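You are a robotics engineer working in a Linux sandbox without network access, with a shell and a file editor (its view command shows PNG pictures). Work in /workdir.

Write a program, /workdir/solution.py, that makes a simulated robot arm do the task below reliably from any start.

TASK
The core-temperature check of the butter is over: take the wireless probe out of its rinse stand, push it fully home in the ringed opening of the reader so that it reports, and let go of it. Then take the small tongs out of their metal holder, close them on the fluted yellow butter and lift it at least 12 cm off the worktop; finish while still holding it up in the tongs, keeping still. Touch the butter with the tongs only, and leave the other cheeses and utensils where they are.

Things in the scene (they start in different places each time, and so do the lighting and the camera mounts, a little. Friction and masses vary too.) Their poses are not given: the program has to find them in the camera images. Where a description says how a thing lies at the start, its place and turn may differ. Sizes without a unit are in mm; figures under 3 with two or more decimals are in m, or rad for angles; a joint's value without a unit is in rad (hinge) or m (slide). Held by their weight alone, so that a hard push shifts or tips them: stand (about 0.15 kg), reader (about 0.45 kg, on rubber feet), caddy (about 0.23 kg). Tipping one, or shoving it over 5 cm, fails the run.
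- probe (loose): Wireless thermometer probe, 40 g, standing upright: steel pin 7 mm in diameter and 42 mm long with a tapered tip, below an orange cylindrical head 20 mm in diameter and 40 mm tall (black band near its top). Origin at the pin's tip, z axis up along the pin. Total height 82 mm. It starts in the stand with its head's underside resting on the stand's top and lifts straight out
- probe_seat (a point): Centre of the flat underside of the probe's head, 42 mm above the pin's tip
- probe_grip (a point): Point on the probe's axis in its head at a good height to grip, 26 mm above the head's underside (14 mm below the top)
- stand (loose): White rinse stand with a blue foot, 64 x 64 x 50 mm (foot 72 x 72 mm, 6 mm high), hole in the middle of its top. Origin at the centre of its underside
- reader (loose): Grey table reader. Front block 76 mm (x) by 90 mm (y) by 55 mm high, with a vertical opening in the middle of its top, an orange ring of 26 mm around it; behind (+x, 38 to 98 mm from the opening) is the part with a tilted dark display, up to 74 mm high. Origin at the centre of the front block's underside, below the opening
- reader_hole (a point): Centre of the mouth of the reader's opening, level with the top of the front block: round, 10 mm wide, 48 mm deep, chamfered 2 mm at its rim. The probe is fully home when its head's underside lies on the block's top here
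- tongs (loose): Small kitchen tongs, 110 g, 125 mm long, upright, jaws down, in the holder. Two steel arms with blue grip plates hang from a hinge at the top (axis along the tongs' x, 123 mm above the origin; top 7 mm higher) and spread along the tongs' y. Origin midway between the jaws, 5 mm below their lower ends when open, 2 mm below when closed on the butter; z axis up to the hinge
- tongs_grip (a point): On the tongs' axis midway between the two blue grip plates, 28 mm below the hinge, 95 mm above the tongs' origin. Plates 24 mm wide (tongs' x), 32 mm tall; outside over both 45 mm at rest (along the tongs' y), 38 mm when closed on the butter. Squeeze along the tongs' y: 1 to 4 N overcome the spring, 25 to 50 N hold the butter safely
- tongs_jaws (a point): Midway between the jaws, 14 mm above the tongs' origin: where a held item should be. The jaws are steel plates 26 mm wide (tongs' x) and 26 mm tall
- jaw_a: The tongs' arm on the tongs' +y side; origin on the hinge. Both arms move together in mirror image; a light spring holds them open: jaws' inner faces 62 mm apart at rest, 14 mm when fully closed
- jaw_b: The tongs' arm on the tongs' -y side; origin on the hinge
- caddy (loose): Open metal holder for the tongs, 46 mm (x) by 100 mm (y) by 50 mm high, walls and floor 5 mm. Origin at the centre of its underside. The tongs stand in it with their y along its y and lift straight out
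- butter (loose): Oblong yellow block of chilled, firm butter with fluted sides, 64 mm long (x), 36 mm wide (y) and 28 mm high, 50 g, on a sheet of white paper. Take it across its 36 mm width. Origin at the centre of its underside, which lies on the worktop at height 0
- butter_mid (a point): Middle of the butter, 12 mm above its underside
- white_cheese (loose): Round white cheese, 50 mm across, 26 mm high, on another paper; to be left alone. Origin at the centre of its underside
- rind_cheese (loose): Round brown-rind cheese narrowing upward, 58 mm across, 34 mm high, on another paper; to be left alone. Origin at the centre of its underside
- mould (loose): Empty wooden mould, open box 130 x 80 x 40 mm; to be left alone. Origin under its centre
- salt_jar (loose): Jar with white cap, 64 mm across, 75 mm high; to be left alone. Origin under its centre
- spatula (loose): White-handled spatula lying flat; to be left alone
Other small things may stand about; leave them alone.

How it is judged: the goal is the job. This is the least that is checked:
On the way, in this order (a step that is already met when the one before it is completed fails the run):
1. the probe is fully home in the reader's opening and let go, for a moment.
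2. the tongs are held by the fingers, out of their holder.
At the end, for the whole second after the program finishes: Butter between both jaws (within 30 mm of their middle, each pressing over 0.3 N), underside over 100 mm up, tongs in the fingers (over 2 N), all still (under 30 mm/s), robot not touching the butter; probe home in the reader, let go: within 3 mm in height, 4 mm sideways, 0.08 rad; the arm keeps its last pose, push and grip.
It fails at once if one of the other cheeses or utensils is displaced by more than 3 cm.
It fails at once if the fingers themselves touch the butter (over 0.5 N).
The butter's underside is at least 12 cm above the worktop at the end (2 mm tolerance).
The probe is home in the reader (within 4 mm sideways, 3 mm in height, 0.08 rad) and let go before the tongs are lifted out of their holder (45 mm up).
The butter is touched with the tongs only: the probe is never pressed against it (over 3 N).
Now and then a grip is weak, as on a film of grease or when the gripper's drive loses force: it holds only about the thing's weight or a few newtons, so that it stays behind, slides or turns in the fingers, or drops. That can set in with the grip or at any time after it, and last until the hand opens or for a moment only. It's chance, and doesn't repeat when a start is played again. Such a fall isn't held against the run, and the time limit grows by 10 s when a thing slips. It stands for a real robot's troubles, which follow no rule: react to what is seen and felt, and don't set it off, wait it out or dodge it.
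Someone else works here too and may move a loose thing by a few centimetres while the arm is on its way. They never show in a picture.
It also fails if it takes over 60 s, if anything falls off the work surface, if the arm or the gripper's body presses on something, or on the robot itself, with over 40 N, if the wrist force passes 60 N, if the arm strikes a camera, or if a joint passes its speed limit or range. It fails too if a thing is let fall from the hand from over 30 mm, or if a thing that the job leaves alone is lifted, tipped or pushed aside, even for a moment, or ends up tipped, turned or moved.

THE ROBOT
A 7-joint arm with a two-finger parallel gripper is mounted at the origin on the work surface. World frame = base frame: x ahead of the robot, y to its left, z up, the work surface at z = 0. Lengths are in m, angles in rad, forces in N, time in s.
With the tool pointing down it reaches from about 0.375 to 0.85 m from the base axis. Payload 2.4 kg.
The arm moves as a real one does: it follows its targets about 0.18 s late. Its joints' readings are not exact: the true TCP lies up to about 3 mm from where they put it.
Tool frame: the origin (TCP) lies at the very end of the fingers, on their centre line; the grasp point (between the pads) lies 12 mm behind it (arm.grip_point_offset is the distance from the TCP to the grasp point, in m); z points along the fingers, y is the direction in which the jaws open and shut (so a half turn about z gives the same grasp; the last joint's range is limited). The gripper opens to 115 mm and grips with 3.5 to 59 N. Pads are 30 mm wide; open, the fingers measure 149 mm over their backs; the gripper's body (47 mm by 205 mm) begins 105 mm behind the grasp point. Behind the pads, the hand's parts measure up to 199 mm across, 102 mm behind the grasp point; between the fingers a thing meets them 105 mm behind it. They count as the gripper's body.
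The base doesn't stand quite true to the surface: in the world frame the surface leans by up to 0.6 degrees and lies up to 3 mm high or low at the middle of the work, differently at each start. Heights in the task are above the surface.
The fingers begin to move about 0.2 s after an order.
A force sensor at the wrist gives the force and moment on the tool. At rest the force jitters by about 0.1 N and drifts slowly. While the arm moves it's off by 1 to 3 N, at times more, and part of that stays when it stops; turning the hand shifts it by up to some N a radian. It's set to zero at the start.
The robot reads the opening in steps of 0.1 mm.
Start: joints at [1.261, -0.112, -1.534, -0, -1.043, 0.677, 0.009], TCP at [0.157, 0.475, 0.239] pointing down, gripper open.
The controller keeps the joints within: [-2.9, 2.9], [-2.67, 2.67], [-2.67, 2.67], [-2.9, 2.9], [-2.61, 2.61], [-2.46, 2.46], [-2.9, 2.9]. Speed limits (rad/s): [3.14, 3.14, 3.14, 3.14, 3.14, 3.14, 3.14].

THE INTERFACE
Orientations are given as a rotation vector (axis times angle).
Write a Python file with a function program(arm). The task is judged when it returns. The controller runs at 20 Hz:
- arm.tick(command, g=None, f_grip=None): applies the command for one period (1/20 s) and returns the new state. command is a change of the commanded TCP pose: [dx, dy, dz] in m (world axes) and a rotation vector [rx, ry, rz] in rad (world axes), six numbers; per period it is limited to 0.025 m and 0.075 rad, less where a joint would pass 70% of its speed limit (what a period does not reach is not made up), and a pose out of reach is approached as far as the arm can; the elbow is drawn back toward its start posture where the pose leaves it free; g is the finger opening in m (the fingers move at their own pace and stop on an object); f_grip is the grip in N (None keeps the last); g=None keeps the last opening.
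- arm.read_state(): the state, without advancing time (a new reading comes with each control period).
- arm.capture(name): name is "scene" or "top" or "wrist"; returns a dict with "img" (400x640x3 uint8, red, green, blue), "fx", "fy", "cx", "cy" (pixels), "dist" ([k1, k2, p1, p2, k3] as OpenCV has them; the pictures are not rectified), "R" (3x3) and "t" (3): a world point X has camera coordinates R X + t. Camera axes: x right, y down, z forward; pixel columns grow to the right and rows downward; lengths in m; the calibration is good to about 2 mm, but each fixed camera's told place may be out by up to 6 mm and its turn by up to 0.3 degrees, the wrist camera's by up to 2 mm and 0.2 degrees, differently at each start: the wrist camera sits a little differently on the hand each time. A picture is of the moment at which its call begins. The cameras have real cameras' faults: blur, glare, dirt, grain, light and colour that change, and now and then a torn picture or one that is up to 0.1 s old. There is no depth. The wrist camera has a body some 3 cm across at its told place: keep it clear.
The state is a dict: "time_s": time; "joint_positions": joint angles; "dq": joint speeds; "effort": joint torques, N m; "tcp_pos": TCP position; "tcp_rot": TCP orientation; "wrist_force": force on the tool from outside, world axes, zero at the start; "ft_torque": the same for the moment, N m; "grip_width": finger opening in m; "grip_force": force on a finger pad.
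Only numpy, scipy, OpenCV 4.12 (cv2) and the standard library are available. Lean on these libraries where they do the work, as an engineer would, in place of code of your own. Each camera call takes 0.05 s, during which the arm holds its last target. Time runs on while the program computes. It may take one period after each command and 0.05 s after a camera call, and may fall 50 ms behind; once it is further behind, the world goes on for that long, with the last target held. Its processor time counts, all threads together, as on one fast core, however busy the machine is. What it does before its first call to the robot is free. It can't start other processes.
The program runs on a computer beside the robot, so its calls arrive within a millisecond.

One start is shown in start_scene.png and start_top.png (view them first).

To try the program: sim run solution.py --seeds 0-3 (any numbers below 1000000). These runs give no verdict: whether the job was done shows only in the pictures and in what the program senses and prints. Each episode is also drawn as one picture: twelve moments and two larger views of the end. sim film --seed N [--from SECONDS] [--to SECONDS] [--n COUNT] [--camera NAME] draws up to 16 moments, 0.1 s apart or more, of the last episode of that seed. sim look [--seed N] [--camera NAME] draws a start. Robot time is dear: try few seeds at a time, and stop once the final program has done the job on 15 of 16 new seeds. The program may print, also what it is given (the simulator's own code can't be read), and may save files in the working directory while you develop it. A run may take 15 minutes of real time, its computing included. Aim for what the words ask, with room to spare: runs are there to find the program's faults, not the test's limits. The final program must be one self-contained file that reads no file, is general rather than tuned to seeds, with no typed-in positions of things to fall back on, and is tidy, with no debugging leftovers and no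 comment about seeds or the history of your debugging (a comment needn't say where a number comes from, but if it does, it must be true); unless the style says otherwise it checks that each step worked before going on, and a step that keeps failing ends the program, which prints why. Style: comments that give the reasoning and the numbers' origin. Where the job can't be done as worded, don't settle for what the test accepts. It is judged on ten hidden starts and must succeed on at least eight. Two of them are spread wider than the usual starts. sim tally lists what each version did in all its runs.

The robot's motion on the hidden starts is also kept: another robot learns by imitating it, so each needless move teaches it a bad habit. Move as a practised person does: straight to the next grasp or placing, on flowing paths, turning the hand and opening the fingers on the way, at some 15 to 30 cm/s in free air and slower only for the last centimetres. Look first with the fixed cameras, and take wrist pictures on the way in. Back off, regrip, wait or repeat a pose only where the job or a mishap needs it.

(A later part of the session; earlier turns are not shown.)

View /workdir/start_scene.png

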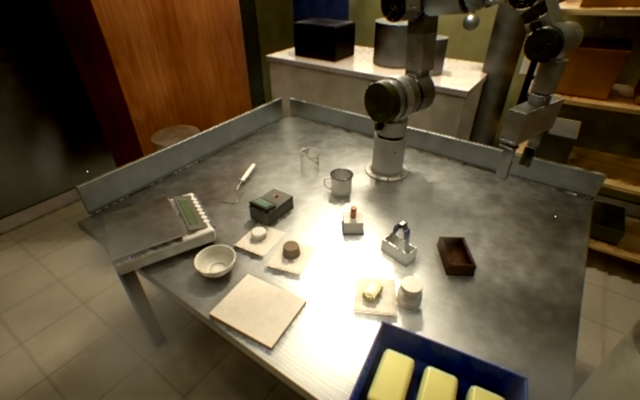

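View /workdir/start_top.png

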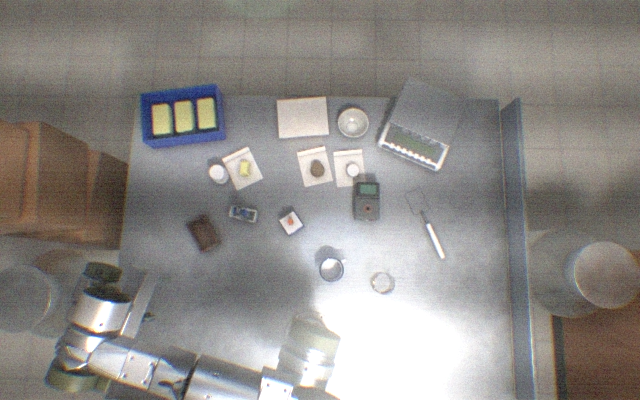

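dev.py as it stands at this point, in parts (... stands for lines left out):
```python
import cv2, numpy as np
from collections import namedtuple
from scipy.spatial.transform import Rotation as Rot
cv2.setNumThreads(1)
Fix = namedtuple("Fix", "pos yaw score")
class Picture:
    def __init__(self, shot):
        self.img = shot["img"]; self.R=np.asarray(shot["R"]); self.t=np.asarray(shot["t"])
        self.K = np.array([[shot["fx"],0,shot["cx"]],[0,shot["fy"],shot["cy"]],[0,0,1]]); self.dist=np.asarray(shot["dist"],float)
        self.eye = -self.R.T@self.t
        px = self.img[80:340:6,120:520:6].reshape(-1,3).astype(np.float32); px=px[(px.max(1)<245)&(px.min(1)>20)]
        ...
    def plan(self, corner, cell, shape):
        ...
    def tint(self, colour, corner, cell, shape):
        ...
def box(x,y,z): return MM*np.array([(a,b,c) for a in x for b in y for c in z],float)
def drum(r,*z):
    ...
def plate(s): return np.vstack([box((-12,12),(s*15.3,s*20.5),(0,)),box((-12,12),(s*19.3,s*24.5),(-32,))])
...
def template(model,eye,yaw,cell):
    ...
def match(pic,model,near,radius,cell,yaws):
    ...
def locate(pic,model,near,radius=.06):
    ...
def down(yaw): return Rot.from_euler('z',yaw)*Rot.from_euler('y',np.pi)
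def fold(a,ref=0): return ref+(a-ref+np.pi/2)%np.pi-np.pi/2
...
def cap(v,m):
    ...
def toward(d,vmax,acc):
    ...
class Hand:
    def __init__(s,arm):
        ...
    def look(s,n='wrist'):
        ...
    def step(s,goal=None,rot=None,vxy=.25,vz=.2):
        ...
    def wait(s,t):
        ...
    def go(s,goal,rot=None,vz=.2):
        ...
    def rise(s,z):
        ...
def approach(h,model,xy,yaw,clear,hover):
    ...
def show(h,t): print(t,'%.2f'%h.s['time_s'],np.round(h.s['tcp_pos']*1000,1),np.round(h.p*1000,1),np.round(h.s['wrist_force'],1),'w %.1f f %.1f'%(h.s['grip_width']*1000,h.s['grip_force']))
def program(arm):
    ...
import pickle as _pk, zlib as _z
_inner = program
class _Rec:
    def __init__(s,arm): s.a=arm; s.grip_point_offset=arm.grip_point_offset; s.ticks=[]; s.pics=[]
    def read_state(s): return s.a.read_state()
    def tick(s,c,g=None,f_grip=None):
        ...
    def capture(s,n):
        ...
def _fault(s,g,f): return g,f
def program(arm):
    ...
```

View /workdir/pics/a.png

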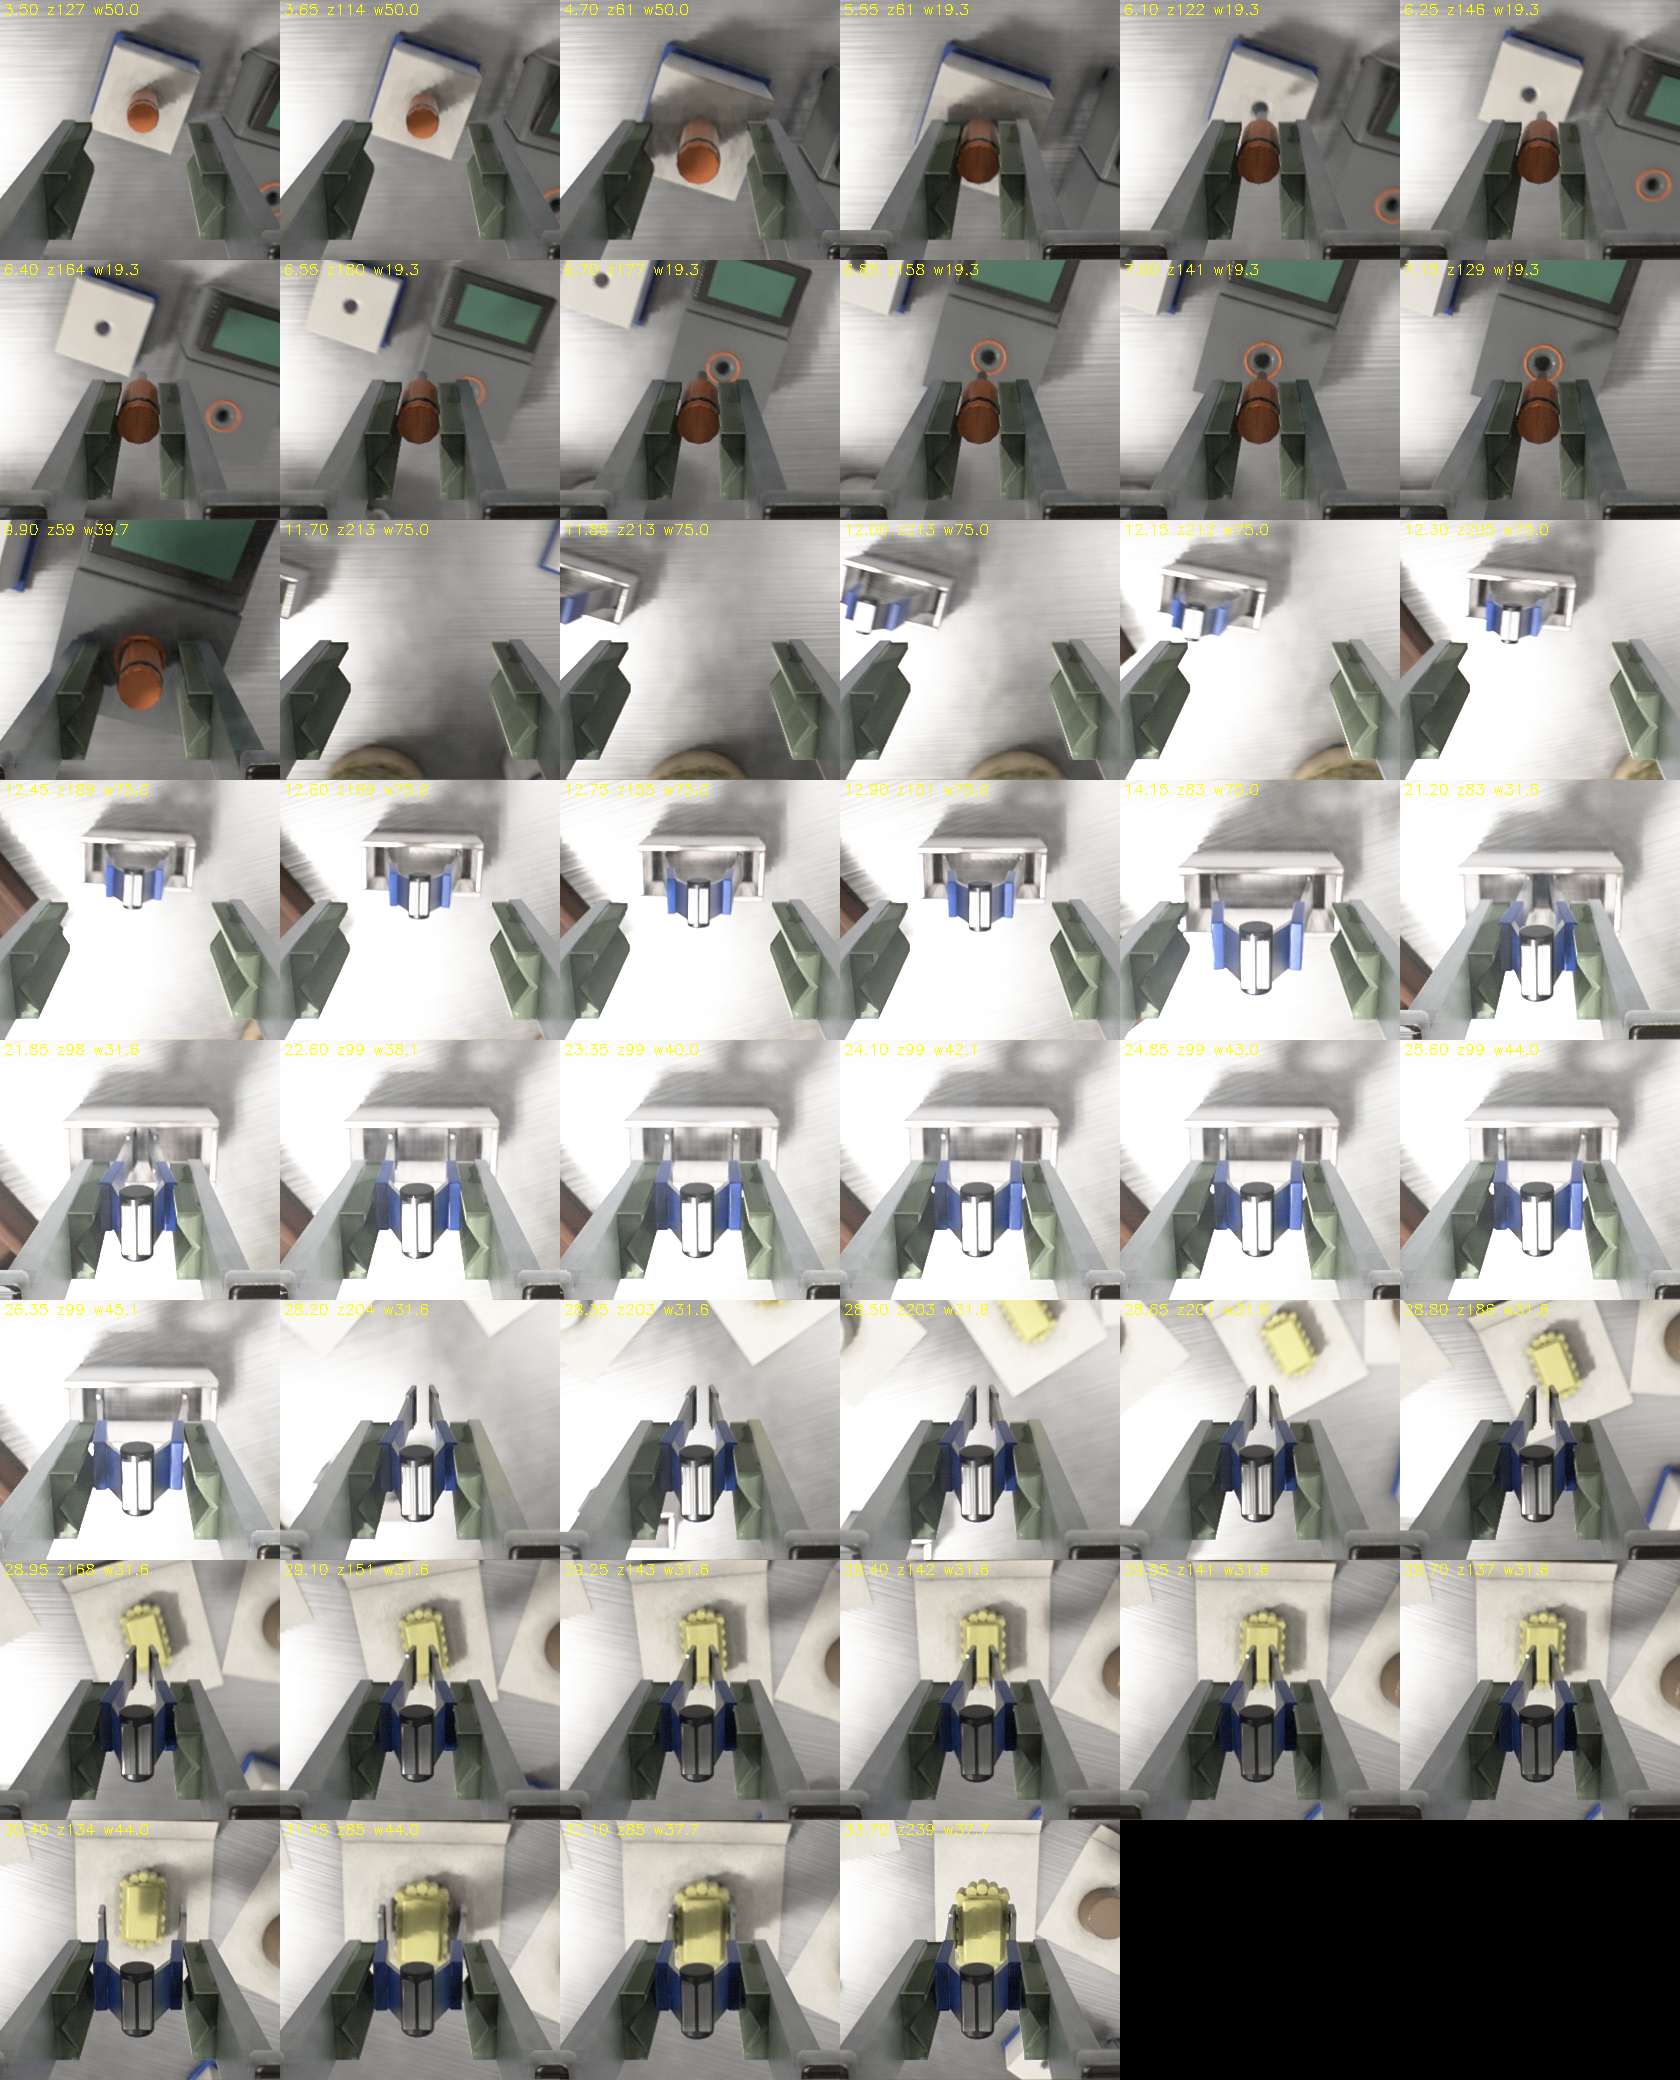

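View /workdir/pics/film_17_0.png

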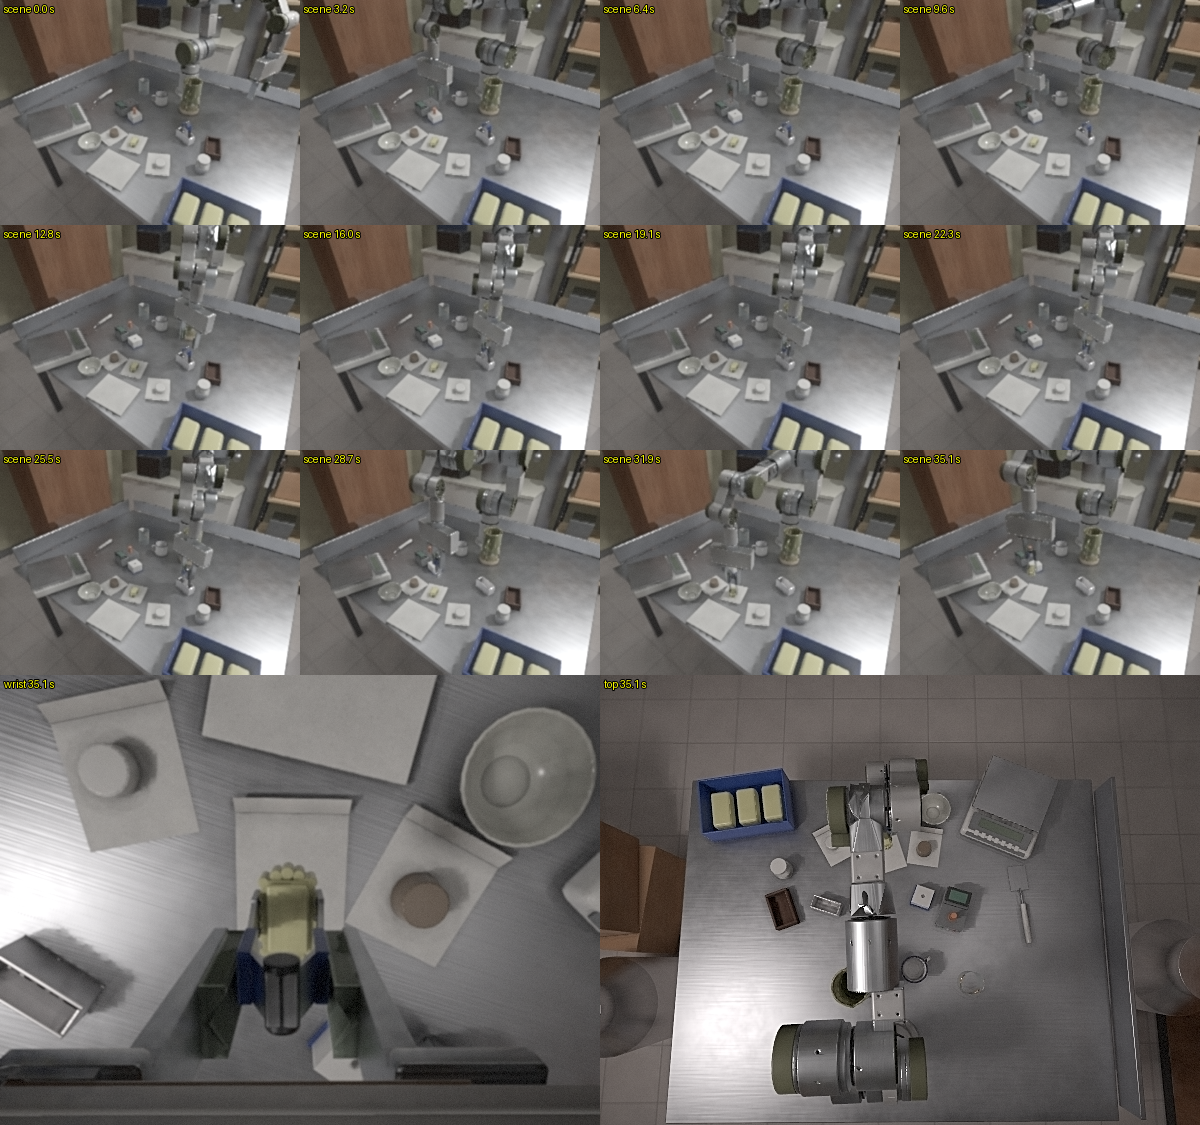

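```bash
cd /workdir; cat > p1.py <<'E'
"""Dock the thermometer probe in its reader, then lift the butter with the tongs.

The two fixed cameras give a rough place for everything. On the way to each thing the wrist
camera refines it by matching the thing's coloured silhouette, which also catches things that
somebody has moved. The same pictures show whether what is in the fingers has slid.

Units are m, rad, N and s. Sizes are from the task description unless marked as measured.
"""
from collections import namedtuple

import cv2
import numpy as np
from scipy.spatial.transform import Rotation

cv2.setNumThreads(1)  # All threads' time is charged, so more of them gain nothing.

MM = 1e-3
DT = 0.05
UP = np.array([0.0, 0.0, 1.0])
norm = np.linalg.norm


class Mishap(Exception):
    """A step did not work; it may be worth another try."""


class GiveUp(Exception):
    """The job cannot be finished."""


# ------------------------------------------------------------------ what things look like

def box(xs, ys, zs):
    """Corners of a box whose limits are given in mm."""
    return MM * np.array([(x, y, z) for x in xs for y in ys for z in zs], float)


def drum(radius, *heights):
    """Circles about the z axis, given in mm."""
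    a = np.linspace(0, 2 * np.pi, 24, endpoint=False)
    return MM * np.vstack([np.c_[radius * np.cos(a), radius * np.sin(a), np.full(24, z)]
                           for z in heights])


# parts: convex solids about a reference point, each with how strongly it shows the colour,
# painted in order. height: of that point above the worktop. reach: half the template's side.
# period: the turn after which the thing looks the same (0 if it is round).
Model = namedtuple("Model", "name colour height reach period parts")


def tongs_model(width):
    """The tongs, `width` mm over the middle of their plates; reference between the plates' tops."""
    lean = (width - 38) / 56  # The plates are 28 mm from the hinge and parallel at 38 mm.
    top, low = width / 2 - 16 * lean, width / 2 + 16 * lean
    # Measured in wrist pictures: the plates are 5 mm thick, their sides look paler than their
    # tops, and the steel between them mirrors a little blue.
    tops = [box((-12, 12), (s * (top - 5), s * top), (0,)) for s in (1, -1)]
    lows = [box((-12, 12), (s * (low - 5), s * low), (-32,)) for s in (1, -1)]
    steel = np.vstack([box((-11, 11), (5 - top, top - 5), (0,)), box((-13, 13), (-6, 6), (16,))])
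    parts = [(np.vstack(plate), 0.75) for plate in zip(tops, lows)]
    return Model("tongs", "blue", 0.111, 0.038, np.pi,
                 parts + [(steel, 0.2)] + [(face, 1.0) for face in tops])


# Reference at the top of the head, 40 mm over the 50 mm stand.
PROBE = Model("probe", "orange", 0.090, 0.028, 0, [(drum(10, -40, 0), 0.65), (drum(10, 0), 1.0)])
# The 26 mm ring is a line a good 3 mm wide (measured).
RING = Model("reader", "orange", 0.055, 0.019, 0, [(drum(14.7, 0), 1.0), (drum(11.3, 0), 0.0)])
# Reference at half height; the flutes round off the ends of the 64 x 36 mm block.
BUTTER = Model("butter", "yellow", 0.014, 0.046, np.pi,
               [(np.vstack([box((-26, 26), (-17, 17), (-14, 12)),
                            box((-31, 31), (-6, 6), (-14, 12))]), 1.0)])

# How far a pixel leans to a colour. Yellow discounts red, to reject orange and brown rind;
# green discounts yellow and blue.
COLOURS = {
    "orange": lambda r, g, b: r - np.maximum(g, b),
    "blue": lambda r, g, b: b - np.maximum(r, g),
    "yellow": lambda r, g, b: np.minimum(r, g) - b - np.maximum(r - g, 0),
    "green": lambda r, g, b: g - r - np.maximum(r - b, 0) - np.maximum(b - g, 0),
}


# ------------------------------------------------------------------ seeing

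Fix = namedtuple("Fix", "pos yaw score")


class Picture:
    """A calibrated picture. `hidden` lists convex solids (world points) that block the view."""

    def __init__(self, shot, hidden=()):
        self.img, self.hidden = shot["img"], hidden
        self.R, self.t, self.dist = (np.asarray(shot[k], float) for k in ("R", "t", "dist"))
        self.K = np.array([[shot["fx"], 0, shot["cx"]], [0, shot["fy"], shot["cy"]], [0, 0, 1]])
        self.eye = -self.R.T @ self.t
        # The middle of every view is mostly grey steel, which gives the white balance.
        grey = self.img[80:340:6, 120:520:6].reshape(-1, 3).astype(np.float32)
        grey = grey[(grey.max(1) < 245) & (grey.min(1) > 20)]
        self.gain = np.ones(3, np.float32)
        if len(grey) > 50:
            self.gain = np.median(grey.mean(1, keepdims=True) / grey, 0)

    def tint(self, colour, corner, cell, shape):
        """Map of a colour's strength on the level plane through `corner` (rows x, columns y)."""
        to_camera = np.c_[self.R[:, 1] * cell, self.R[:, 0] * cell, self.R @ corner + self.t]
        u, v = cv2.initUndistortRectifyMap(self.K, self.dist, np.linalg.inv(to_camera), np.eye(3),
                                           shape[::-1], cv2.CV_32FC1)
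        plan = cv2.remap(self.img, u, v, cv2.INTER_LINEAR).astype(np.float32)
        # Burnt-out pixels are left white: balancing them would paint glare with false colour.
        r, g, b = cv2.split(plan * (1 + (self.gain - 1) * np.minimum((255 - plan) / 30, 1)))
        # Dividing by brightness cancels shade; the 40 keeps grain in the dark from counting.
        return np.maximum(COLOURS[colour](r, g, b), 0) / (np.maximum(np.maximum(r, g), b) + 40)


def silhouette(parts, eye, cell, half, fine=3):
    """Solids as seen from `eye`, cast on the plane z = 0, `half` cells either side of the origin."""
    canvas = np.zeros((fine * (2 * half + 1),) * 2, np.float32)
    for points, strength in parts:
        xy = eye[:2] + (points[:, :2] - eye[:2]) * eye[2] / np.maximum(eye[2] - points[:, 2:], 0.01)
        pixels = (xy[:, ::-1] / cell + half + 0.5) * fine - 0.5
        hull = cv2.convexHull(np.round(pixels * 16).astype(np.int32))
        cv2.fillConvexPoly(canvas, hull, strength, shift=4)
    return cv2.resize(canvas, (2 * half + 1,) * 2, interpolation=cv2.INTER_AREA)


def match(picture, model, near, radius, cell, yaws):
    """Best correlation of the model's silhouette with the picture, over unhidden cells only."""
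    shift, half = int(radius / cell), int(model.reach / cell)
    n, eye = shift + half, picture.eye - near
    seen = 1 - silhouette([(solid - near, 1.0) for solid in picture.hidden], eye, cell, n, fine=1)
    tint = seen * picture.tint(model.colour, near - [n * cell, n * cell, 0], cell, seen.shape)

    def window_sum(image):
        return cv2.boxFilter(image, -1, (2 * half + 1,) * 2, normalize=False)[half:-half, half:-half]

    def correlate(image, kernel):
        return cv2.matchTemplate(image, kernel, cv2.TM_CCORR)

    count, tint_sum = np.maximum(window_sum(seen), 1), window_sum(tint)
    # A floor under the contrast, so that a faint stain of the right shape scores low.
    tint_var = window_sum(tint ** 2) - tint_sum ** 2 / count + count * 0.025 ** 2
    best = Fix(near, 0.0, 0.0)
    for yaw in yaws:
        turn = Rotation.from_rotvec(yaw * UP).as_matrix()
        shape = silhouette([(p @ turn.T, w) for p, w in model.parts], eye, cell, half)
        shape = cv2.GaussianBlur(shape, (0, 0), 0.8)
        shape_sum = correlate(seen, shape)
        shape_var = correlate(seen, shape ** 2) - shape_sum ** 2 / count
        score = correlate(tint, shape) - tint_sum * shape_sum / count
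        score /= np.sqrt(np.maximum(tint_var * shape_var, 1e-6))
        score[shape_sum < 0.55 * shape.sum()] = 0  # Too little of it in view to trust.
        _, peak, _, (col, row) = cv2.minMaxLoc(score)
        if peak > best.score:
            best = Fix(near + [(row - shift) * cell, (col - shift) * cell, 0], yaw, peak)
    return best


def locate(picture, model, near, radius):
    """Place and turn of a thing at the height of `near`: a coarse search, then finer ones."""
    if not model.period:
        fix = match(picture, model, near, radius, 1.5 * MM, [0])
        return match(picture, model, fix.pos, 3 * MM, 0.3 * MM, [0])
    fix = match(picture, model, near, radius, 2 * MM, np.arange(0, model.period, np.radians(12)))
    fix = match(picture, model, fix.pos, 5 * MM, MM, fix.yaw + np.radians(np.arange(-9, 10, 3)))
    return match(picture, model, fix.pos, 2 * MM, 0.6 * MM, fix.yaw + np.radians([-1, 0, 1]))


def nearest_turn(yaw, reference, period=np.pi):
    """The angle nearest to `reference` that is equivalent to `yaw`."""
    return reference + (yaw - reference + period / 2) % period - period / 2


def bearing(point):
    return np.arctan2(point[1], point[0])


class Track:
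    """Where a thing is believed to be, kept up to date from wrist pictures."""

    GOOD = 0.62  # True matches were measured at 0.7 to 0.98, empty places under 0.5.

    def __init__(self, model, xy, yaw=0.0):
        self.model, self.pos, self.yaw = model, np.r_[xy[:2], model.height], yaw
        self.fixes = []

    def update(self, picture, radius=0.065):
        """The default radius covers a shove of a few centimetres plus the fixed cameras' error."""
        fix = locate(picture, self.model, self.pos, radius)
        if fix.score < self.GOOD:
            return False
        # The median of three outvotes the odd torn or late picture.
        self.fixes = self.fixes[-2:] + [fix]
        self.pos = np.median([f.pos for f in self.fixes], 0)
        if self.model.period:
            # Of equivalent turns, the one nearest the arm's bearing centres the last joint.
            period = self.model.period
            about = self.yaw if self.fixes[1:] else nearest_turn(fix.yaw, bearing(fix.pos), period)
            self.yaw = np.median([nearest_turn(f.yaw, about, period) for f in self.fixes])
        return True

    @property
    def sure(self):
        """Whether the latest picture and one more bear out the estimate."""
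        agree = [norm(f.pos - self.pos) < 2 * MM for f in self.fixes]
        return sum(agree) >= 2 and agree[-1]


class Survey:
    """Rough places from the two fixed cameras.

    A thing is a spot of its colour that both cameras put in the same place when their pictures
    are cast on the plane at its height; like colours at other heights fall apart.
    """

    CELL = 3 * MM
    X, Y = np.meshgrid(np.arange(0.15, 0.86, CELL), np.arange(-0.6, 0.6, CELL), indexing="ij")
    # About the arm's reach, less its outer rim, where the blue crate of yellow blocks stands.
    WORKSPACE = (np.hypot(X, Y) > 0.33) & (np.hypot(X, Y) < 0.80)

    def __init__(self, hand):
        self.pictures = hand.look("top"), hand.look("scene")

    def spots(self, colour, height, blur, size, merge=CELL):
        """Evidence for spots narrower than `size`; those within about `merge` count as one."""
        corner = np.array([self.X[0, 0], self.Y[0, 0], height])
        kernel = np.ones((int(size / self.CELL) | 1,) * 2, np.uint8)
        maps = []
        for picture in self.pictures:
            tint = picture.tint(colour, corner, self.CELL, self.X.shape)
            tint = cv2.GaussianBlur(tint, (0, 0), blur / self.CELL)
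            maps.append(cv2.morphologyEx(tint, cv2.MORPH_TOPHAT, kernel))
        # The top view gives the place; the slanting one only has to agree to within 9 mm.
        maps[1] = cv2.dilate(maps[1], np.ones((7, 7), np.uint8)) + 0.01
        top, scene = (cv2.GaussianBlur(m, (0, 0), merge / self.CELL) for m in maps)
        return np.sqrt(top * scene) * self.WORKSPACE

    def peak(self, evidence):
        best = evidence.argmax()
        return np.array([self.X.flat[best], self.Y.flat[best]])

    def distance(self, xy):
        return np.hypot(self.X - xy[0], self.Y - xy[1])

    def probe(self):
        return Track(PROBE, self.peak(self.spots("orange", 0.075, 0.005, 0.035)))

    def reader(self):
        """The ring is faint from afar, so it is sought 68 mm from the middle of the green display."""
        display = self.peak(self.spots("green", 0.066, 0.010, 0.070))
        around = abs(self.distance(display) - 0.068) < 0.010
        ring = self.peak(self.spots("orange", RING.height, 0.007, 0.050) * around)
        return Track(RING, ring, nearest_turn(bearing(display - ring), bearing(ring)))

    def tongs(self):
        return Track(tongs_model(45), self.peak(self.spots("blue", 0.100, 0.005, 0.040, merge=0.015)))

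    def butter(self):
        return Track(BUTTER, self.peak(self.spots("yellow", 0.022, 0.010, 0.070)))

E
cat > p2.py <<'E'

# ------------------------------------------------------------------ moving

def capped(vector, limit):
    length = norm(vector)
    return vector if length <= limit else vector * limit / length


def closing_speed(gap, top_speed, braking):
    """The velocity that closes `gap` soonest and can still brake to rest at its end."""
    step = braking * DT
    return capped(gap / DT, min(top_speed, np.sqrt(2 * braking * norm(gap) + step ** 2) - step))


def pointing_down(yaw, tilt=0.0):
    """Tool orientation with the wrist camera toward `yaw`; `tilt` swings the fingertips that way."""
    return Rotation.from_euler("ZY", [yaw, np.pi - tilt])


class Hand:
    """The arm, steered through a commanded pose whose speed changes smoothly."""

    # A picture costs a period, which the next command makes up for; two periods at these speeds
    # still fit the controller's 0.025 m and 0.075 rad.
    SPEED, TURN_SPEED = 0.248, 0.74

    def __init__(self, arm):
        self.arm, self.state = arm, arm.read_state()
        # The first readings sag up to 10 mm below the controller's target (measured), so the
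        # target is taken from the stated start instead.
        self.target = np.array([0.157, 0.475, 0.239])
        self.target_rot = pointing_down(self.yaw)
        self.velocity, self.spin = np.zeros(3), np.zeros(3)
        self.opening = self.squeeze = self.load = None
        self.periods = 1
        self.looked_at = -1.0

    pos = property(lambda self: np.asarray(self.state["tcp_pos"]))
    rot = property(lambda self: Rotation.from_rotvec(self.state["tcp_rot"]))
    yaw = property(lambda self: bearing(np.cross(self.rot.apply([0, 1, 0]), UP)))
    force = property(lambda self: np.asarray(self.state["wrist_force"]))
    width = property(lambda self: self.state["grip_width"])
    grip = property(lambda self: self.state["grip_force"])
    time = property(lambda self: self.state["time_s"])

    def look(self, camera="wrist"):
        self.state = self.arm.read_state()
        self.periods, self.looked_at = 2, self.time
        hidden = []
        if camera == "wrist":
            inner = self.width / 2 / MM - 1  # Fingers 30 x 17 mm, with a little to spare.
            hidden = [self.pos + self.rot.apply(box((-17, 17), (s * inner, s * (inner + 19)), (1, -90)))
                      for s in (1, -1)]
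            if self.load:
                hidden += self.load.solids()
        return Picture(self.arm.capture(camera), hidden)

    def picture_due(self, interval=0.15):
        return self.time - self.looked_at > interval - DT / 2

    def step(self, goal=None, rot=None, climb=0.2):
        """One period toward a pose (None: brake), at no more than `climb` up or down."""
        before, before_rot = self.target, self.target_rot
        for _ in range(self.periods):
            gap = np.zeros(3) if goal is None else goal - self.target
            turn = np.zeros(3) if rot is None else (rot * self.target_rot.inv()).as_rotvec()
            # Up to 1 m/s^2, a tenth of gravity: gentle on a light grip, and it rounds the corners.
            wanted = np.r_[closing_speed(gap[:2], self.SPEED, 0.6), closing_speed(gap[2:], climb, 0.6)]
            self.velocity += capped(capped(wanted, self.SPEED) - self.velocity, 1.0 * DT)
            self.spin += capped(closing_speed(turn, self.TURN_SPEED, 2.0) - self.spin, 3.0 * DT)
            self.target = self.target + self.velocity * DT
            self.target_rot = Rotation.from_rotvec(self.spin * DT) * self.target_rot
        self.periods = 1
        command = np.r_[self.target - before, (self.target_rot * before_rot.inv()).as_rotvec()]
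        self.state = self.arm.tick(command, self.opening, self.squeeze)

    def halt(self, height):
        """Stop at once with the target at `height`: on contact the lagging arm must not press on."""
        change = capped((height - self.target[2]) * UP, 0.024)
        self.target, self.periods = self.target + change, 1
        self.velocity, self.spin = np.zeros(3), np.zeros(3)
        self.state = self.arm.tick(np.r_[change, 0, 0, 0], self.opening, self.squeeze)

    def wait(self, seconds, until=lambda: False, goal=None, rot=None):
        """Let up to `seconds` pass; returns whether `until` came true."""
        end = self.time + seconds - DT / 2
        while not until() and self.time < end:
            self.step(goal, rot)
        return until()

    def rise(self, height):
        """Straight up past `height`, still moving, so that the next move curves on from there."""
        column = self.target[:2]
        while self.target[2] < height:
            self.step(np.r_[column, height + 0.04])
            if self.load:
                self.load.feel()

    def release(self, opening):
        """Open the fingers and return as soon as they are clear of the thing."""
        clear = min(self.width + 6 * MM, opening - MM)
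        self.opening, self.load = opening, None
        self.wait(1.0, lambda: self.width > clear and self.grip < 0.5)


class Load:
    """A thing in the fingers. `point` is its model's reference point in the tool frame."""

    def __init__(self, hand, point, tilt=0.0):
        self.hand, self.point, self.tilt = hand, np.array(point), tilt
        self.slid = 0.0
        self.missing = 0

    @property
    def pos(self):
        return self.hand.pos + self.hand.rot.apply(self.point)

    def sight(self, picture):
        bare = copy(picture)
        bare.hidden = ()
        fix = match(bare, self.model(), self.pos, 0.016, MM, [self.hand.yaw])
        return match(bare, self.model(), fix.pos, 1.5 * MM, 0.4 * MM, [self.hand.yaw])

    def settle(self, picture):
        fix = self.sight(picture)
        log(self.hand, "settle", (fix.pos - self.pos) / MM, fix.score)
        if fix.score > 0.5 and norm(fix.pos - self.pos) < 5 * MM:
            self.point = self.hand.rot.inv().apply(fix.pos - self.hand.pos)

    def watch(self, picture):
        fix = self.sight(picture)
        self.missing = 0 if fix.score > 0.5 else self.missing + 1
        if not self.missing:
            view = picture.eye - self.pos
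            share = (fix.pos - self.pos)[:2] @ view[:2] / (view[:2] @ view[:2])
            self.slid = view[2] * share / (1 - share)
        log(self.hand, "  held", (fix.pos - self.pos) / MM, fix.score, self.slid / MM)

    def feel(self):
        if self.hand.width < self.LEAST_WIDTH:
            self.hand.load = None
            raise Mishap(f"the {self.model().name} slipped out of the fingers")


class HeldProbe(Load):
    LEAST_WIDTH = 0.012

    def model(self):
        return PROBE

    def solids(self):
        top = self.pos - self.slid * UP
        return [top + drum(12.5, 3, -43), top + drum(4.5, -40, -83)]


class HeldTongs(Load):
    LEAST_WIDTH = 0.022

    def model(self):
        return tongs_model(np.clip(self.hand.width / MM, 31, 45))

    def solids(self):
        jaw = np.interp(self.hand.width / MM, (32, 38, 47), (7, 18, 31))
        turn = Rotation.from_rotvec(self.hand.yaw * UP)
        parts = [box((-15, 15), (-22, 22), (20, -5))]
        parts += [np.vstack([box((-14, 14), (s * 8, s * 22), (0,)),
                             box((-15, 15), (s * (jaw - 4), s * (jaw + 6)), (-110,))]) for s in (1, -1)]
        return [self.pos - self.slid * UP + turn.apply(part) for part in parts]


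def log(hand, *a):
    print("%.2f" % hand.time, *[np.round(x, 2) if not isinstance(x, str) else x for x in a],
          "| z%.1f w%.1f g%.1f" % (hand.pos[2] / MM, hand.width / MM, hand.grip), np.round(hand.force, 1))


# ------------------------------------------------------------------ the job

def skirting(start, goal):
    """Where to head for `goal` without cutting inside the arm's inner reach (0.375 m)."""
    keep_out = min(0.40, norm(goal), norm(start)) - MM
    way = goal - start
    along = -start @ way / max(way @ way, 1e-9)
    if not 0 < along < 1 or norm(start + along * way) >= keep_out:
        return goal
    side = np.sign(nearest_turn(bearing(goal) - bearing(start), 0, 2 * np.pi))
    tangent = bearing(-start) - side * np.arcsin(keep_out / norm(start))
    return start + norm(way) * np.array([np.cos(tangent), np.sin(tangent)])


def approach(hand, track, pose, hover, cruise, on_final=None):
    """Fly toward `pose()` and funnel down to `hover` above it, watching the thing on the way."""
    track.fixes, seen_from, waited = [], np.inf, 0
    while True:
        goal, rot = pose()
        away = norm((goal - hand.target)[:2])
        if (away < 0.16 and hand.picture_due()) or (hand.load and hand.picture_due(0.3)):
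            picture = hand.look()
            if hand.load:
                hand.load.watch(picture)
            if away < 0.16 and track.update(picture, 0.065 if waited < 4 else 0.16):
                seen_from = norm((pose()[0] - hand.pos)[:2])
                f = track.fixes[-1]; log(hand, track.model.name, f.pos / MM, np.degrees(f.yaw), f.score)
            goal, rot = pose()
            away = norm((goal - hand.target)[:2])
        height = goal[2] + min(cruise, hover + 1.2 * away)
        ready = (track.sure and seen_from < 0.03 and away < 2 * MM
                 and (rot * hand.target_rot.inv()).magnitude() < 0.03)
        if ready:
            return
        hand.step(np.r_[skirting(hand.target[:2], goal[:2]), height], rot, climb=0.2 if height > hand.target[2] else 0.13)
        if hand.load:
            hand.load.feel()
        waited += away < 2 * MM
        if waited > 24:
            raise Mishap(f"the wrist camera does not find the {track.model.name}")


def pick(hand, track, point, opening, squeeze, widths, cruise):
    def pose():
        rot = pointing_down(track.yaw)
        return track.pos - rot.apply(point), rot

    hand.opening, hand.squeeze = opening, squeeze
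    approach(hand, track, pose, 0.065, cruise)
    rest = hand.force
    while hand.target[2] - pose()[0][2] > 4 * MM:
        if hand.pos[2] - pose()[0][2] > 0.05 and hand.picture_due():
            if track.update(hand.look()):
                f = track.fixes[-1]; log(hand, track.model.name, f.pos / MM, np.degrees(f.yaw), f.score)
        hand.step(*pose(), climb=0.13)
        if hand.force[2] - rest[2] > 8:
            hand.halt(hand.pos[2] + 0.01)
            raise Mishap(f"the fingers met something above the {track.model.name}")
    hand.opening = 0.0
    firm = hand.wait(1.1, lambda: hand.grip > 0.7 * squeeze, *pose())
    log(hand, "gripped")
    if not firm or not widths[0] < hand.width < widths[1]:
        raise Mishap(f"no firm grip on the {track.model.name}")


def dock_probe(hand, probe, reader):
    point = [0, 0, -0.029]
    probe.yaw = reader.yaw
    pick(hand, probe, point, 0.048, 22, (0.017, 0.023), 0.14)
    load = hand.load = HeldProbe(hand, point)
    hand.step(hand.target + 0.1 * UP)
    load.settle(hand.look())
    hand.rise(hand.pos[2] + 0.050)

    def pose():
        rot = pointing_down(reader.yaw)
        return reader.pos + (0.040 + load.slid) * UP - rot.apply(load.point), rot

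    approach(hand, reader, pose, 0.065, 0.11)
    rest = hand.force
    while True:
        goal, rot = pose()
        if hand.pos[2] - goal[2] > 0.058 and hand.picture_due():
            picture = hand.look()
            load.watch(picture)
            if reader.update(picture):
                f = reader.fixes[-1]; log(hand, "ring", f.pos / MM, f.score)
            rest = hand.force
        left = hand.target[2] - goal[2]
        hand.step(goal - 0.03 * UP, rot, climb=np.interp(left, (0.003, 0.012, 0.048, 0.065), (0.02, 0.055, 0.055, 0.13)))
        load.feel()
        if hand.force[2] - rest[2] > 4 or left < -0.02:
            break
    log(hand, "contact", (hand.pos - goal) / MM)
    hand.halt(hand.pos[2] - 1.5 * MM)
    hand.wait(0.15)
    log(hand, "pressed", (hand.pos - goal) / MM)
    hand.opening = 0.07
    hand.halt(hand.pos[2])
    hand.release(0.07)
    hand.rise(0.085)
    fix = locate(hand.look(), PROBE, reader.pos + 0.04 * UP, 0.03)
    log(hand, "home", (fix.pos - reader.pos) / MM, fix.score)
    hand.rise(0.105)


def lift_butter(hand, tongs, butter):
    point = [0, 0, -0.028]
    pick(hand, tongs, point, 0.07, 38, (0.029, 0.036), 0.115)
    load = hand.load = HeldTongs(hand, point)
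    hand.step(hand.target + 0.1 * UP)
    load.settle(hand.look())
    hand.rise(hand.pos[2] + 0.06)
    butter.yaw = tongs.yaw

    def pose():
        rot = pointing_down(butter.yaw)
        return butter.pos + (0.099 + load.slid) * UP - rot.apply(load.point), rot

    approach(hand, butter, pose, 0.05, 0.115)
    hand.opening = 0.043
    while hand.target[2] - pose()[0][2] > 2 * MM:
        if hand.picture_due():
            picture = hand.look()
            load.watch(picture)
            if hand.pos[2] - pose()[0][2] > 0.04 and butter.update(picture):
                f = butter.fixes[-1]; log(hand, "butter", f.pos / MM, np.degrees(f.yaw), f.score)
        goal, rot = pose()
        hand.step(goal + (0.03 * UP if hand.width < 0.042 else 0), rot, climb=0.1)
    hand.opening = 0
    hand.wait(1.0, lambda: hand.grip > 30, *pose())
    log(hand, "shut")
    top = hand.target + 0.155 * UP
    while hand.pos[2] < top[2] - 0.003:
        if hand.picture_due(0.3):
            load.watch(hand.look())
        hand.step(top)
    hand.wait(0.2)
    picture = hand.look()
    load.watch(picture)
    fix = locate(picture, BUTTER, load.pos - 0.099 * UP, 0.03)
    log(hand, "up", (fix.pos - load.pos) / MM, fix.score)


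def program(arm):
    hand = Hand(arm)
    survey = Survey(hand)
    probe, reader, tongs, butter = survey.probe(), survey.reader(), survey.tongs(), survey.butter()
    log(hand, "survey", probe.pos, reader.pos, reader.yaw, tongs.pos, butter.pos)
    try:
        dock_probe(hand, probe, reader)
        lift_butter(hand, tongs, butter)
    except Mishap as e:
        log(hand, "MISHAP " + str(e))
        for _ in range(4):
            hand.wait(0.3); hand.look()
        Survey(hand)
from copy import copy
E
cat p1.py p2.py wrap.py > dev.py; sim run dev.py --seeds 1,2,4,5 > o.txt; sed -n 1,90p o.txt; grep -E 'seed|peaks|MISHAP|data/| up |home|Error' o.txt
```

```text
seed 1: ran (16.84 s, 0.09 s of it while the program computed)
  peaks (forces smoothed over 0.04 s; joint_speed as a share of its limit): {'wrist_N': 21.56, 'joint_speed': 0.24}
  printed:
    0.05 survey [ 0.55 -0.04  0.09] [ 0.47 -0.2   0.06] 0.0 [0.49 0.35 0.11] [0.65 0.06 0.01] | z229.0 w115.3 g0.0 [-0.1 -0.6 -1.3]
    2.20 probe [549.3 -53.7  90. ] 0.0 0.94 | z197.3 w48.0 g0.0 [-1.   0.5 -1.1]
    2.35 probe [549.3 -53.7  90. ] 0.0 0.94 | z196.9 w48.0 g0.0 [-2.9  2.  -0.6]
    2.50 probe [549.  -53.7  90. ] 0.0 0.94 | z196.9 w48.0 g0.0 [-2.6  2.6 -0.9]
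    2.65 probe [549. -54.  90.] 0.0 0.94 | z196.7 w48.0 g0.0 [-2.7  2.3 -0.4]
    2.80 probe [549.  -54.3  90. ] 0.0 0.94 | z194.5 w48.0 g0.0 [-2.7  0.9  0.5]
    2.95 probe [548.7 -54.3  90. ] 0.0 0.94 | z181.2 w48.0 g0.0 [-3.2 -0.2 -0.4]
    3.10 probe [548.7 -54.3  90. ] 0.0 0.94 | z163.1 w48.0 g0.0 [-2.5 -0.6 -1.4]
    3.25 probe [548.7 -54.6  90. ] 0.0 0.94 | z149.7 w48.0 g0.0 [-1.  -0.1 -0.1]
    3.40 probe [548.7 -54.6  90. ] 0.0 0.94 | z128.7 w48.0 g0.0 [-2.4 -0.5 -0.4]
    4.25 gripped | z61.4 w19.4 g22.0 [-1.7 -0.2  0.1]
    4.30 settle [0.4 1.4 0. ] 0.92 | z61.4 w19.4 g22.0 [-1.9 -0.3  0.8]
    4.60   held [3.4 0.  0. ] 0.92 7.49 | z76.8 w19.4 g22.0 [-2.  -0.1 -1.6]
    4.75   held [3.4 0.  0. ] 0.91 7.88 | z109.7 w19.4 g22.0 [1.2 1.1 0. ]
    4.75 reader [ 472.8 -215.7   55. ] 0.0 0.88 | z109.7 w19.4 g22.0 [1.2 1.1 0. ]
    4.90   held [3.4 0.  0. ] 0.92 7.82 | z136.0 w19.4 g22.0 [ 0.4  1.9 -0.3]
    4.90 reader [ 472.8 -215.1   55. ] 0.0 0.85 | z136.0 w19.4 g22.0 [ 0.4  1.9 -0.3]
    5.05   held [3.4 0.  0. ] 0.92 7.82 | z158.7 w19.4 g22.0 [-0.8  1.  -0.2]
    5.05 reader [ 472.8 -214.5   55. ] 0.0 0.83 | z158.7 w19.4 g22.0 [-0.8  1.  -0.2]
    5.20   held [3.4 0.  0. ] 0.93 7.83 | z174.8 w19.4 g22.0 [-0.6  1.5  0. ]
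    5.20 reader [ 472.8 -213.9   55. ] 0.0 0.85 | z174.8 w19.4 g22.0 [-0.6  1.5  0. ]
    5.35   held [3.4 0.  0. ] 0.94 7.91 | z184.8 w19.4 g22.0 [-0.9  0.4 -0.2]
    5.35 reader [ 472.8 -213.3   55. ] 0.0 0.86 | z184.8 w19.4 g22.0 [-0.9  0.4 -0.2]
    5.50   held [3.4 0.  0. ] 0.88 7.93 | z187.7 w19.4 g22.0 [-1.2 -0.  -0. ]
    5.50 reader [ 472.5 -212.7   55. ] 0.0 0.87 | z187.7 w19.4 g22.0 [-1.2 -0.  -0. ]
    5.65   held [3.4 0.  0. ] 0.9 7.8 | z178.5 w19.4 g22.0 [-1.1 -0.5 -0.8]
    5.65 reader [ 472.8 -212.4   55. ] 0.0 0.9 | z178.5 w19.4 g22.0 [-1.1 -0.5 -0.8]
    5.80   held [3.4 0.  0. ] 0.89 7.81 | z161.4 w19.4 g22.0 [-2.2 -0.3 -0.5]
    5.80 ring [ 472.8 -212.4   55. ] 0.92 | z161.4 w19.4 g22.0 [-2.2 -0.3 -0.5]
    5.95   held [3.6 0.  0. ] 0.88 8.2 | z139.7 w19.4 g22.0 [-3.1  0.3 -1.6]
    5.95 ring [ 472.8 -212.4   55. ] 0.93 | z139.7 w19.4 g22.0 [-3.1  0.3 -1.6]
    6.30 contact [ 0.25  0.33 36.96] | z111.2 w19.4 g22.0 [-3.5  1.  13.4]
    6.50 pressed [-1.36  0.54 32.06] | z106.3 w19.4 g22.0 [-2.8 -0.6 -2.7]
    6.80 home [ 3.6  0.9 40. ] 0.78 | z106.8 w27.1 g0.0 [-1.   0.3 -0.4]
    8.70 tongs [483. 355. 111.] -3.0 0.86 | z198.0 w70.0 g0.0 [-1.5 -0.2 -0.9]
    8.85 tongs [484.  353.4 111. ] -2.0 0.89 | z197.7 w70.0 g0.0 [-1.6 -2.7 -0.6]
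    9.00 tongs [483.9 352.8 111. ] -1.0 0.85 | z197.7 w70.0 g0.0 [-2.  -2.3 -1.1]
    9.15 tongs [483.9 351.4 111. ] -2.0 0.8 | z197.5 w70.0 g0.0 [-2.  -1.6 -0.3]
    9.30 tongs [484.9 350.8 111. ] -2.0 0.77 | z197.0 w70.0 g0.0 [-1.9 -0.1 -0.3]
    9.45 tongs [485.5 350.4 111. ] -2.0 0.79 | z191.1 w70.0 g0.0 [-2.8  0.7  0.2]
    9.60 tongs [485.9 349.8 111. ] -2.0 0.81 | z174.9 w70.0 g0.0 [-3.8  0.2 -1.2]
    9.75 tongs [485.5 350.  111. ] -2.0 0.81 | z159.3 w70.0 g0.0 [-2.   0.1  0.6]
    9.90 tongs [486.1 350.  111. ] -3.0 0.79 | z137.6 w70.0 g0.0 [-2.4 -0.8 -0.8]
    10.70 gripped | z83.7 w32.3 g37.6 [-1.1  0.3 -0.6]
    10.75 settle [-0.4  2.4  0. ] 0.61 | z83.7 w32.1 g37.5 [-1.1  0.2  0.1]
    11.10   held [-0.4  0.   0. ] 0.59 -0.84 | z109.3 w32.0 g37.5 [-2.  -0.  -1.4]
    11.40   held [-0.4  0.   0. ] 0.6 -0.86 | z169.0 w32.0 g37.5 [-1.5  0.5 -1.7]
    11.70   held [0. 0. 0.] 0.6 0.0 | z196.0 w32.0 g37.5 [-1.5 -0.9 -1.6]
    11.95   held [0. 0. 0.] 0.6 0.0 | z203.1 w32.0 g37.5 [-0.3 -0.7 -0.1]
    11.95 butter [651.  54.  14.] 4.0 0.92 | z203.1 w32.0 g37.5 [-0.3 -0.7 -0.1]
    12.10   held [-0.4  0.   0. ] 0.58 -0.85 | z202.5 w32.0 g37.5 [-1.6  1.5 -2.9]
    12.10 butter [651.  54.  14.] 4.0 0.93 | z202.5 w32.0 g37.5 [-1.6  1.5 -2.9]
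    12.25   held [-0.6  0.   0. ] 0.58 -1.29 | z202.8 w32.0 g37.5 [-2.   0.1 -1.5]
    12.25 butter [651.   53.6  14. ] 4.0 0.93 | z202.8 w32.0 g37.5 [-2.   0.1 -1.5]
    12.40   held [-0.6  0.   0. ] 0.62 -1.29 | z201.9 w32.0 g37.5 [-1.6 -1.4 -1.1]
    12.40 butter [651.  53.  14.] 3.0 0.93 | z201.9 w32.0 g37.5 [-1.6 -1.4 -1.1]
    12.55   held [-0.6  0.   0. ] 0.63 -1.3 | z201.0 w32.0 g37.5 [-1.2 -1.4 -0.5]
    12.55 butter [651.   53.2  14. ] 3.0 0.93 | z201.0 w32.0 g37.5 [-1.2 -1.4 -0.5]
    12.70   held [-0.6  0.   0. ] 0.63 -1.3 | z193.3 w32.0 g37.5 [-2.  -2.   0.3]
    12.70 butter [650.   53.2  14. ] 3.0 0.93 | z193.3 w32.0 g37.5 [-2.  -2.   0.3]
    12.85   held [-1.  0.  0.] 0.61 -2.12 | z175.0 w32.0 g37.5 [-1.9 -1.  -2.1]
    12.85 butter [649.   52.6  14. ] 4.0 0.93 | z175.0 w32.0 g37.5 [-1.9 -1.  -2.1]
    13.00   held [-0.6  0.   0. ] 0.62 -1.3 | z157.3 w32.0 g37.5 [-1.5 -1.2 -1.1]
    13.00 butter [648.4  52.2  14. ] 5.0 0.93 | z157.3 w32.0 g37.5 [-1.5 -1.2 -1.1]
    13.15   held [ 0.  -0.6  0. ] 0.69 0.09 | z140.1 w41.9 g1.7 [-2.1  0.3 -1.3]
    13.15 butter [650.   52.6  14. ] 4.0 0.92 | z140.1 w41.9 g1.7 [-2.1  0.3 -1.3]
    13.30   held [ 0.  -0.4  0. ] 0.7 0.05 | z125.3 w43.0 g1.6 [-1.6  0.3 -1.7]
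    13.30 butter [648.6  52.6  14. ] 3.0 0.93 | z125.3 w43.0 g1.6 [-1.6  0.3 -1.7]
    13.45   held [ 0.  -0.4  0. ] 0.7 0.05 | z114.4 w43.0 g1.5 [-1.9 -0.7 -0.9]
    13.90 shut | z85.3 w37.6 g38.0 [-1.3 -0.2 -1.9]
    13.90   held [ 0. -1.  0.] 0.69 0.13 | z85.3 w37.6 g38.0 [-1.3 -0.2 -1.9]
    14.20   held [ 0. -1.  0.] 0.69 0.12 | z91.1 w37.6 g38.0 [-2.5 -0.3 -4. ]
    14.50   held [ 0. -1.  0.] 0.67 0.13 | z155.1 w37.6 g38.0 [-2.1  0.8 -2.9]
    14.80   held [ 0. -1.  0.] 0.65 0.13 | z212.1 w37.6 g38.0 [-1.  -0.4 -1.2]
    15.10   held [ 0. -1.  0.] 0.63 0.13 | z236.8 w37.6 g38.0 [-1.6 -0.7 -1.4]
    15.40   held [ 0. -1.  0.] 0.64 0.13 | z238.7 w37.6 g38.0 [-1.2 -0.2 -1.9]
    15.40 up [  0.4  -0.6 -99. ] 0.93 | z238.7 w37.6 g38.0 [-1.2 -0.2 -1.9]
    data/r7342.pkl
seed 2: ran (18.4 s)
  peaks (forces smoothed over 0.04 s; joint_speed as a share of its limit): {'wrist_N': 9.14, 'joint_speed': 0.23}; upsets: ['reader was moved 19 mm at 5.4 s']
  printed:
    0.05 survey [ 0.45 -0.06  0.09] [ 0.55 -0.31  0.06] -0.21 [0.45 0.36 0.11] [0.69 0.19 0.01] | z229.0 w115.3 g0.0 [-0.3 -0.4 -1.6]
    2.00 probe [435.6 -60.6  90. ] 0.0 0.94 | z198.8 w48.0 g0.0 [-1.3  0.4 -0.8]
    2.15 probe [435.6 -59.1  90. ] 0.0 0.94 | z197.6 w48.0 g0.0 [-2.4  2.5 -1.1]
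    2.30 probe [435.3  -58.95  90.  ] 0.0 0.94 | z197.4 w48.0 g0.0 [-1.5  3.7 -0.6]
    2.45 probe [435.3 -59.1  90. ] 0.0 0.94 | z197.3 w48.0 g0.0 [-2.1  3.5 -0.9]
    2.60 probe [435.3 -59.1  90. ] 0.0 0.93 | z195.2 w48.0 g0.0 [-1.3  2.4  0.4]
seed 1: ran (16.84 s, 0.09 s of it while the program computed)
  peaks (forces smoothed over 0.04 s; joint_speed as a share of its limit): {'wrist_N': 21.56, 'joint_speed': 0.24}
    6.80 home [ 3.6  0.9 40. ] 0.78 | z106.8 w27.1 g0.0 [-1.   0.3 -0.4]
    15.40 up [  0.4  -0.6 -99. ] 0.93 | z238.7 w37.6 g38.0 [-1.2 -0.2 -1.9]
    data/r7342.pkl
seed 2: ran (18.4 s)
  peaks (forces smoothed over 0.04 s; joint_speed as a share of its limit): {'wrist_N': 9.14, 'joint_speed': 0.23}; upsets: ['reader was moved 19 mm at 5.4 s']
    8.20 home [ 0.3 -1.2 40. ] 0.86 | z63.4 w51.3 g0.0 [ 0.2 -0.9 -1.4]
    17.05 up [ -0.2   3.6 -99. ] 0.94 | z238.7 w37.6 g38.0 [-0.5 -0.5 -2.2]
    data/r8867.pkl
seed 4: stopped at 21.10 s: the program stopped with an error, or used up its computing time (21.1 s)
  peaks (forces smoothed over 0.04 s; joint_speed as a share of its limit): {'wrist_N': 13.6, 'joint_speed': 0.29}
    OSError: [Errno 27] File too large
    8.20 home [-0.6 -0.9 40. ] 0.82 | z66.6 w51.3 g0.0 [ 1.   0.4 -2.7]
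    19.75 MISHAP the wrist camera does not find the tongs | z166.5 w70.0 g0.0 [0.5 2.1 0.4]
    data/r9082.pkl
seed 5: ran (16.65 s)
  peaks (forces smoothed over 0.04 s; joint_speed as a share of its limit): {'wrist_N': 17.18, 'joint_speed': 0.23}
    6.70 home [-18.6   1.8  40. ] 0.78 | z104.4 w27.1 g0.0 [-0.9  0.1 -1.9]
    15.30 up [ -0.2  -2.6 -99. ] 0.95 | z239.3 w37.7 g37.9 [ 0.6 -0.7 -2.1]
    data/r4514.pkl
seed 1 drawn, picture: /workdir/pics/film_21_1.png
seed 2 drawn, picture: /workdir/pics/film_21_2.png
seed 4 drawn, picture: /workdir/pics/film_21_4.png
seed 5 drawn, picture: /workdir/pics/film_21_5.png
```

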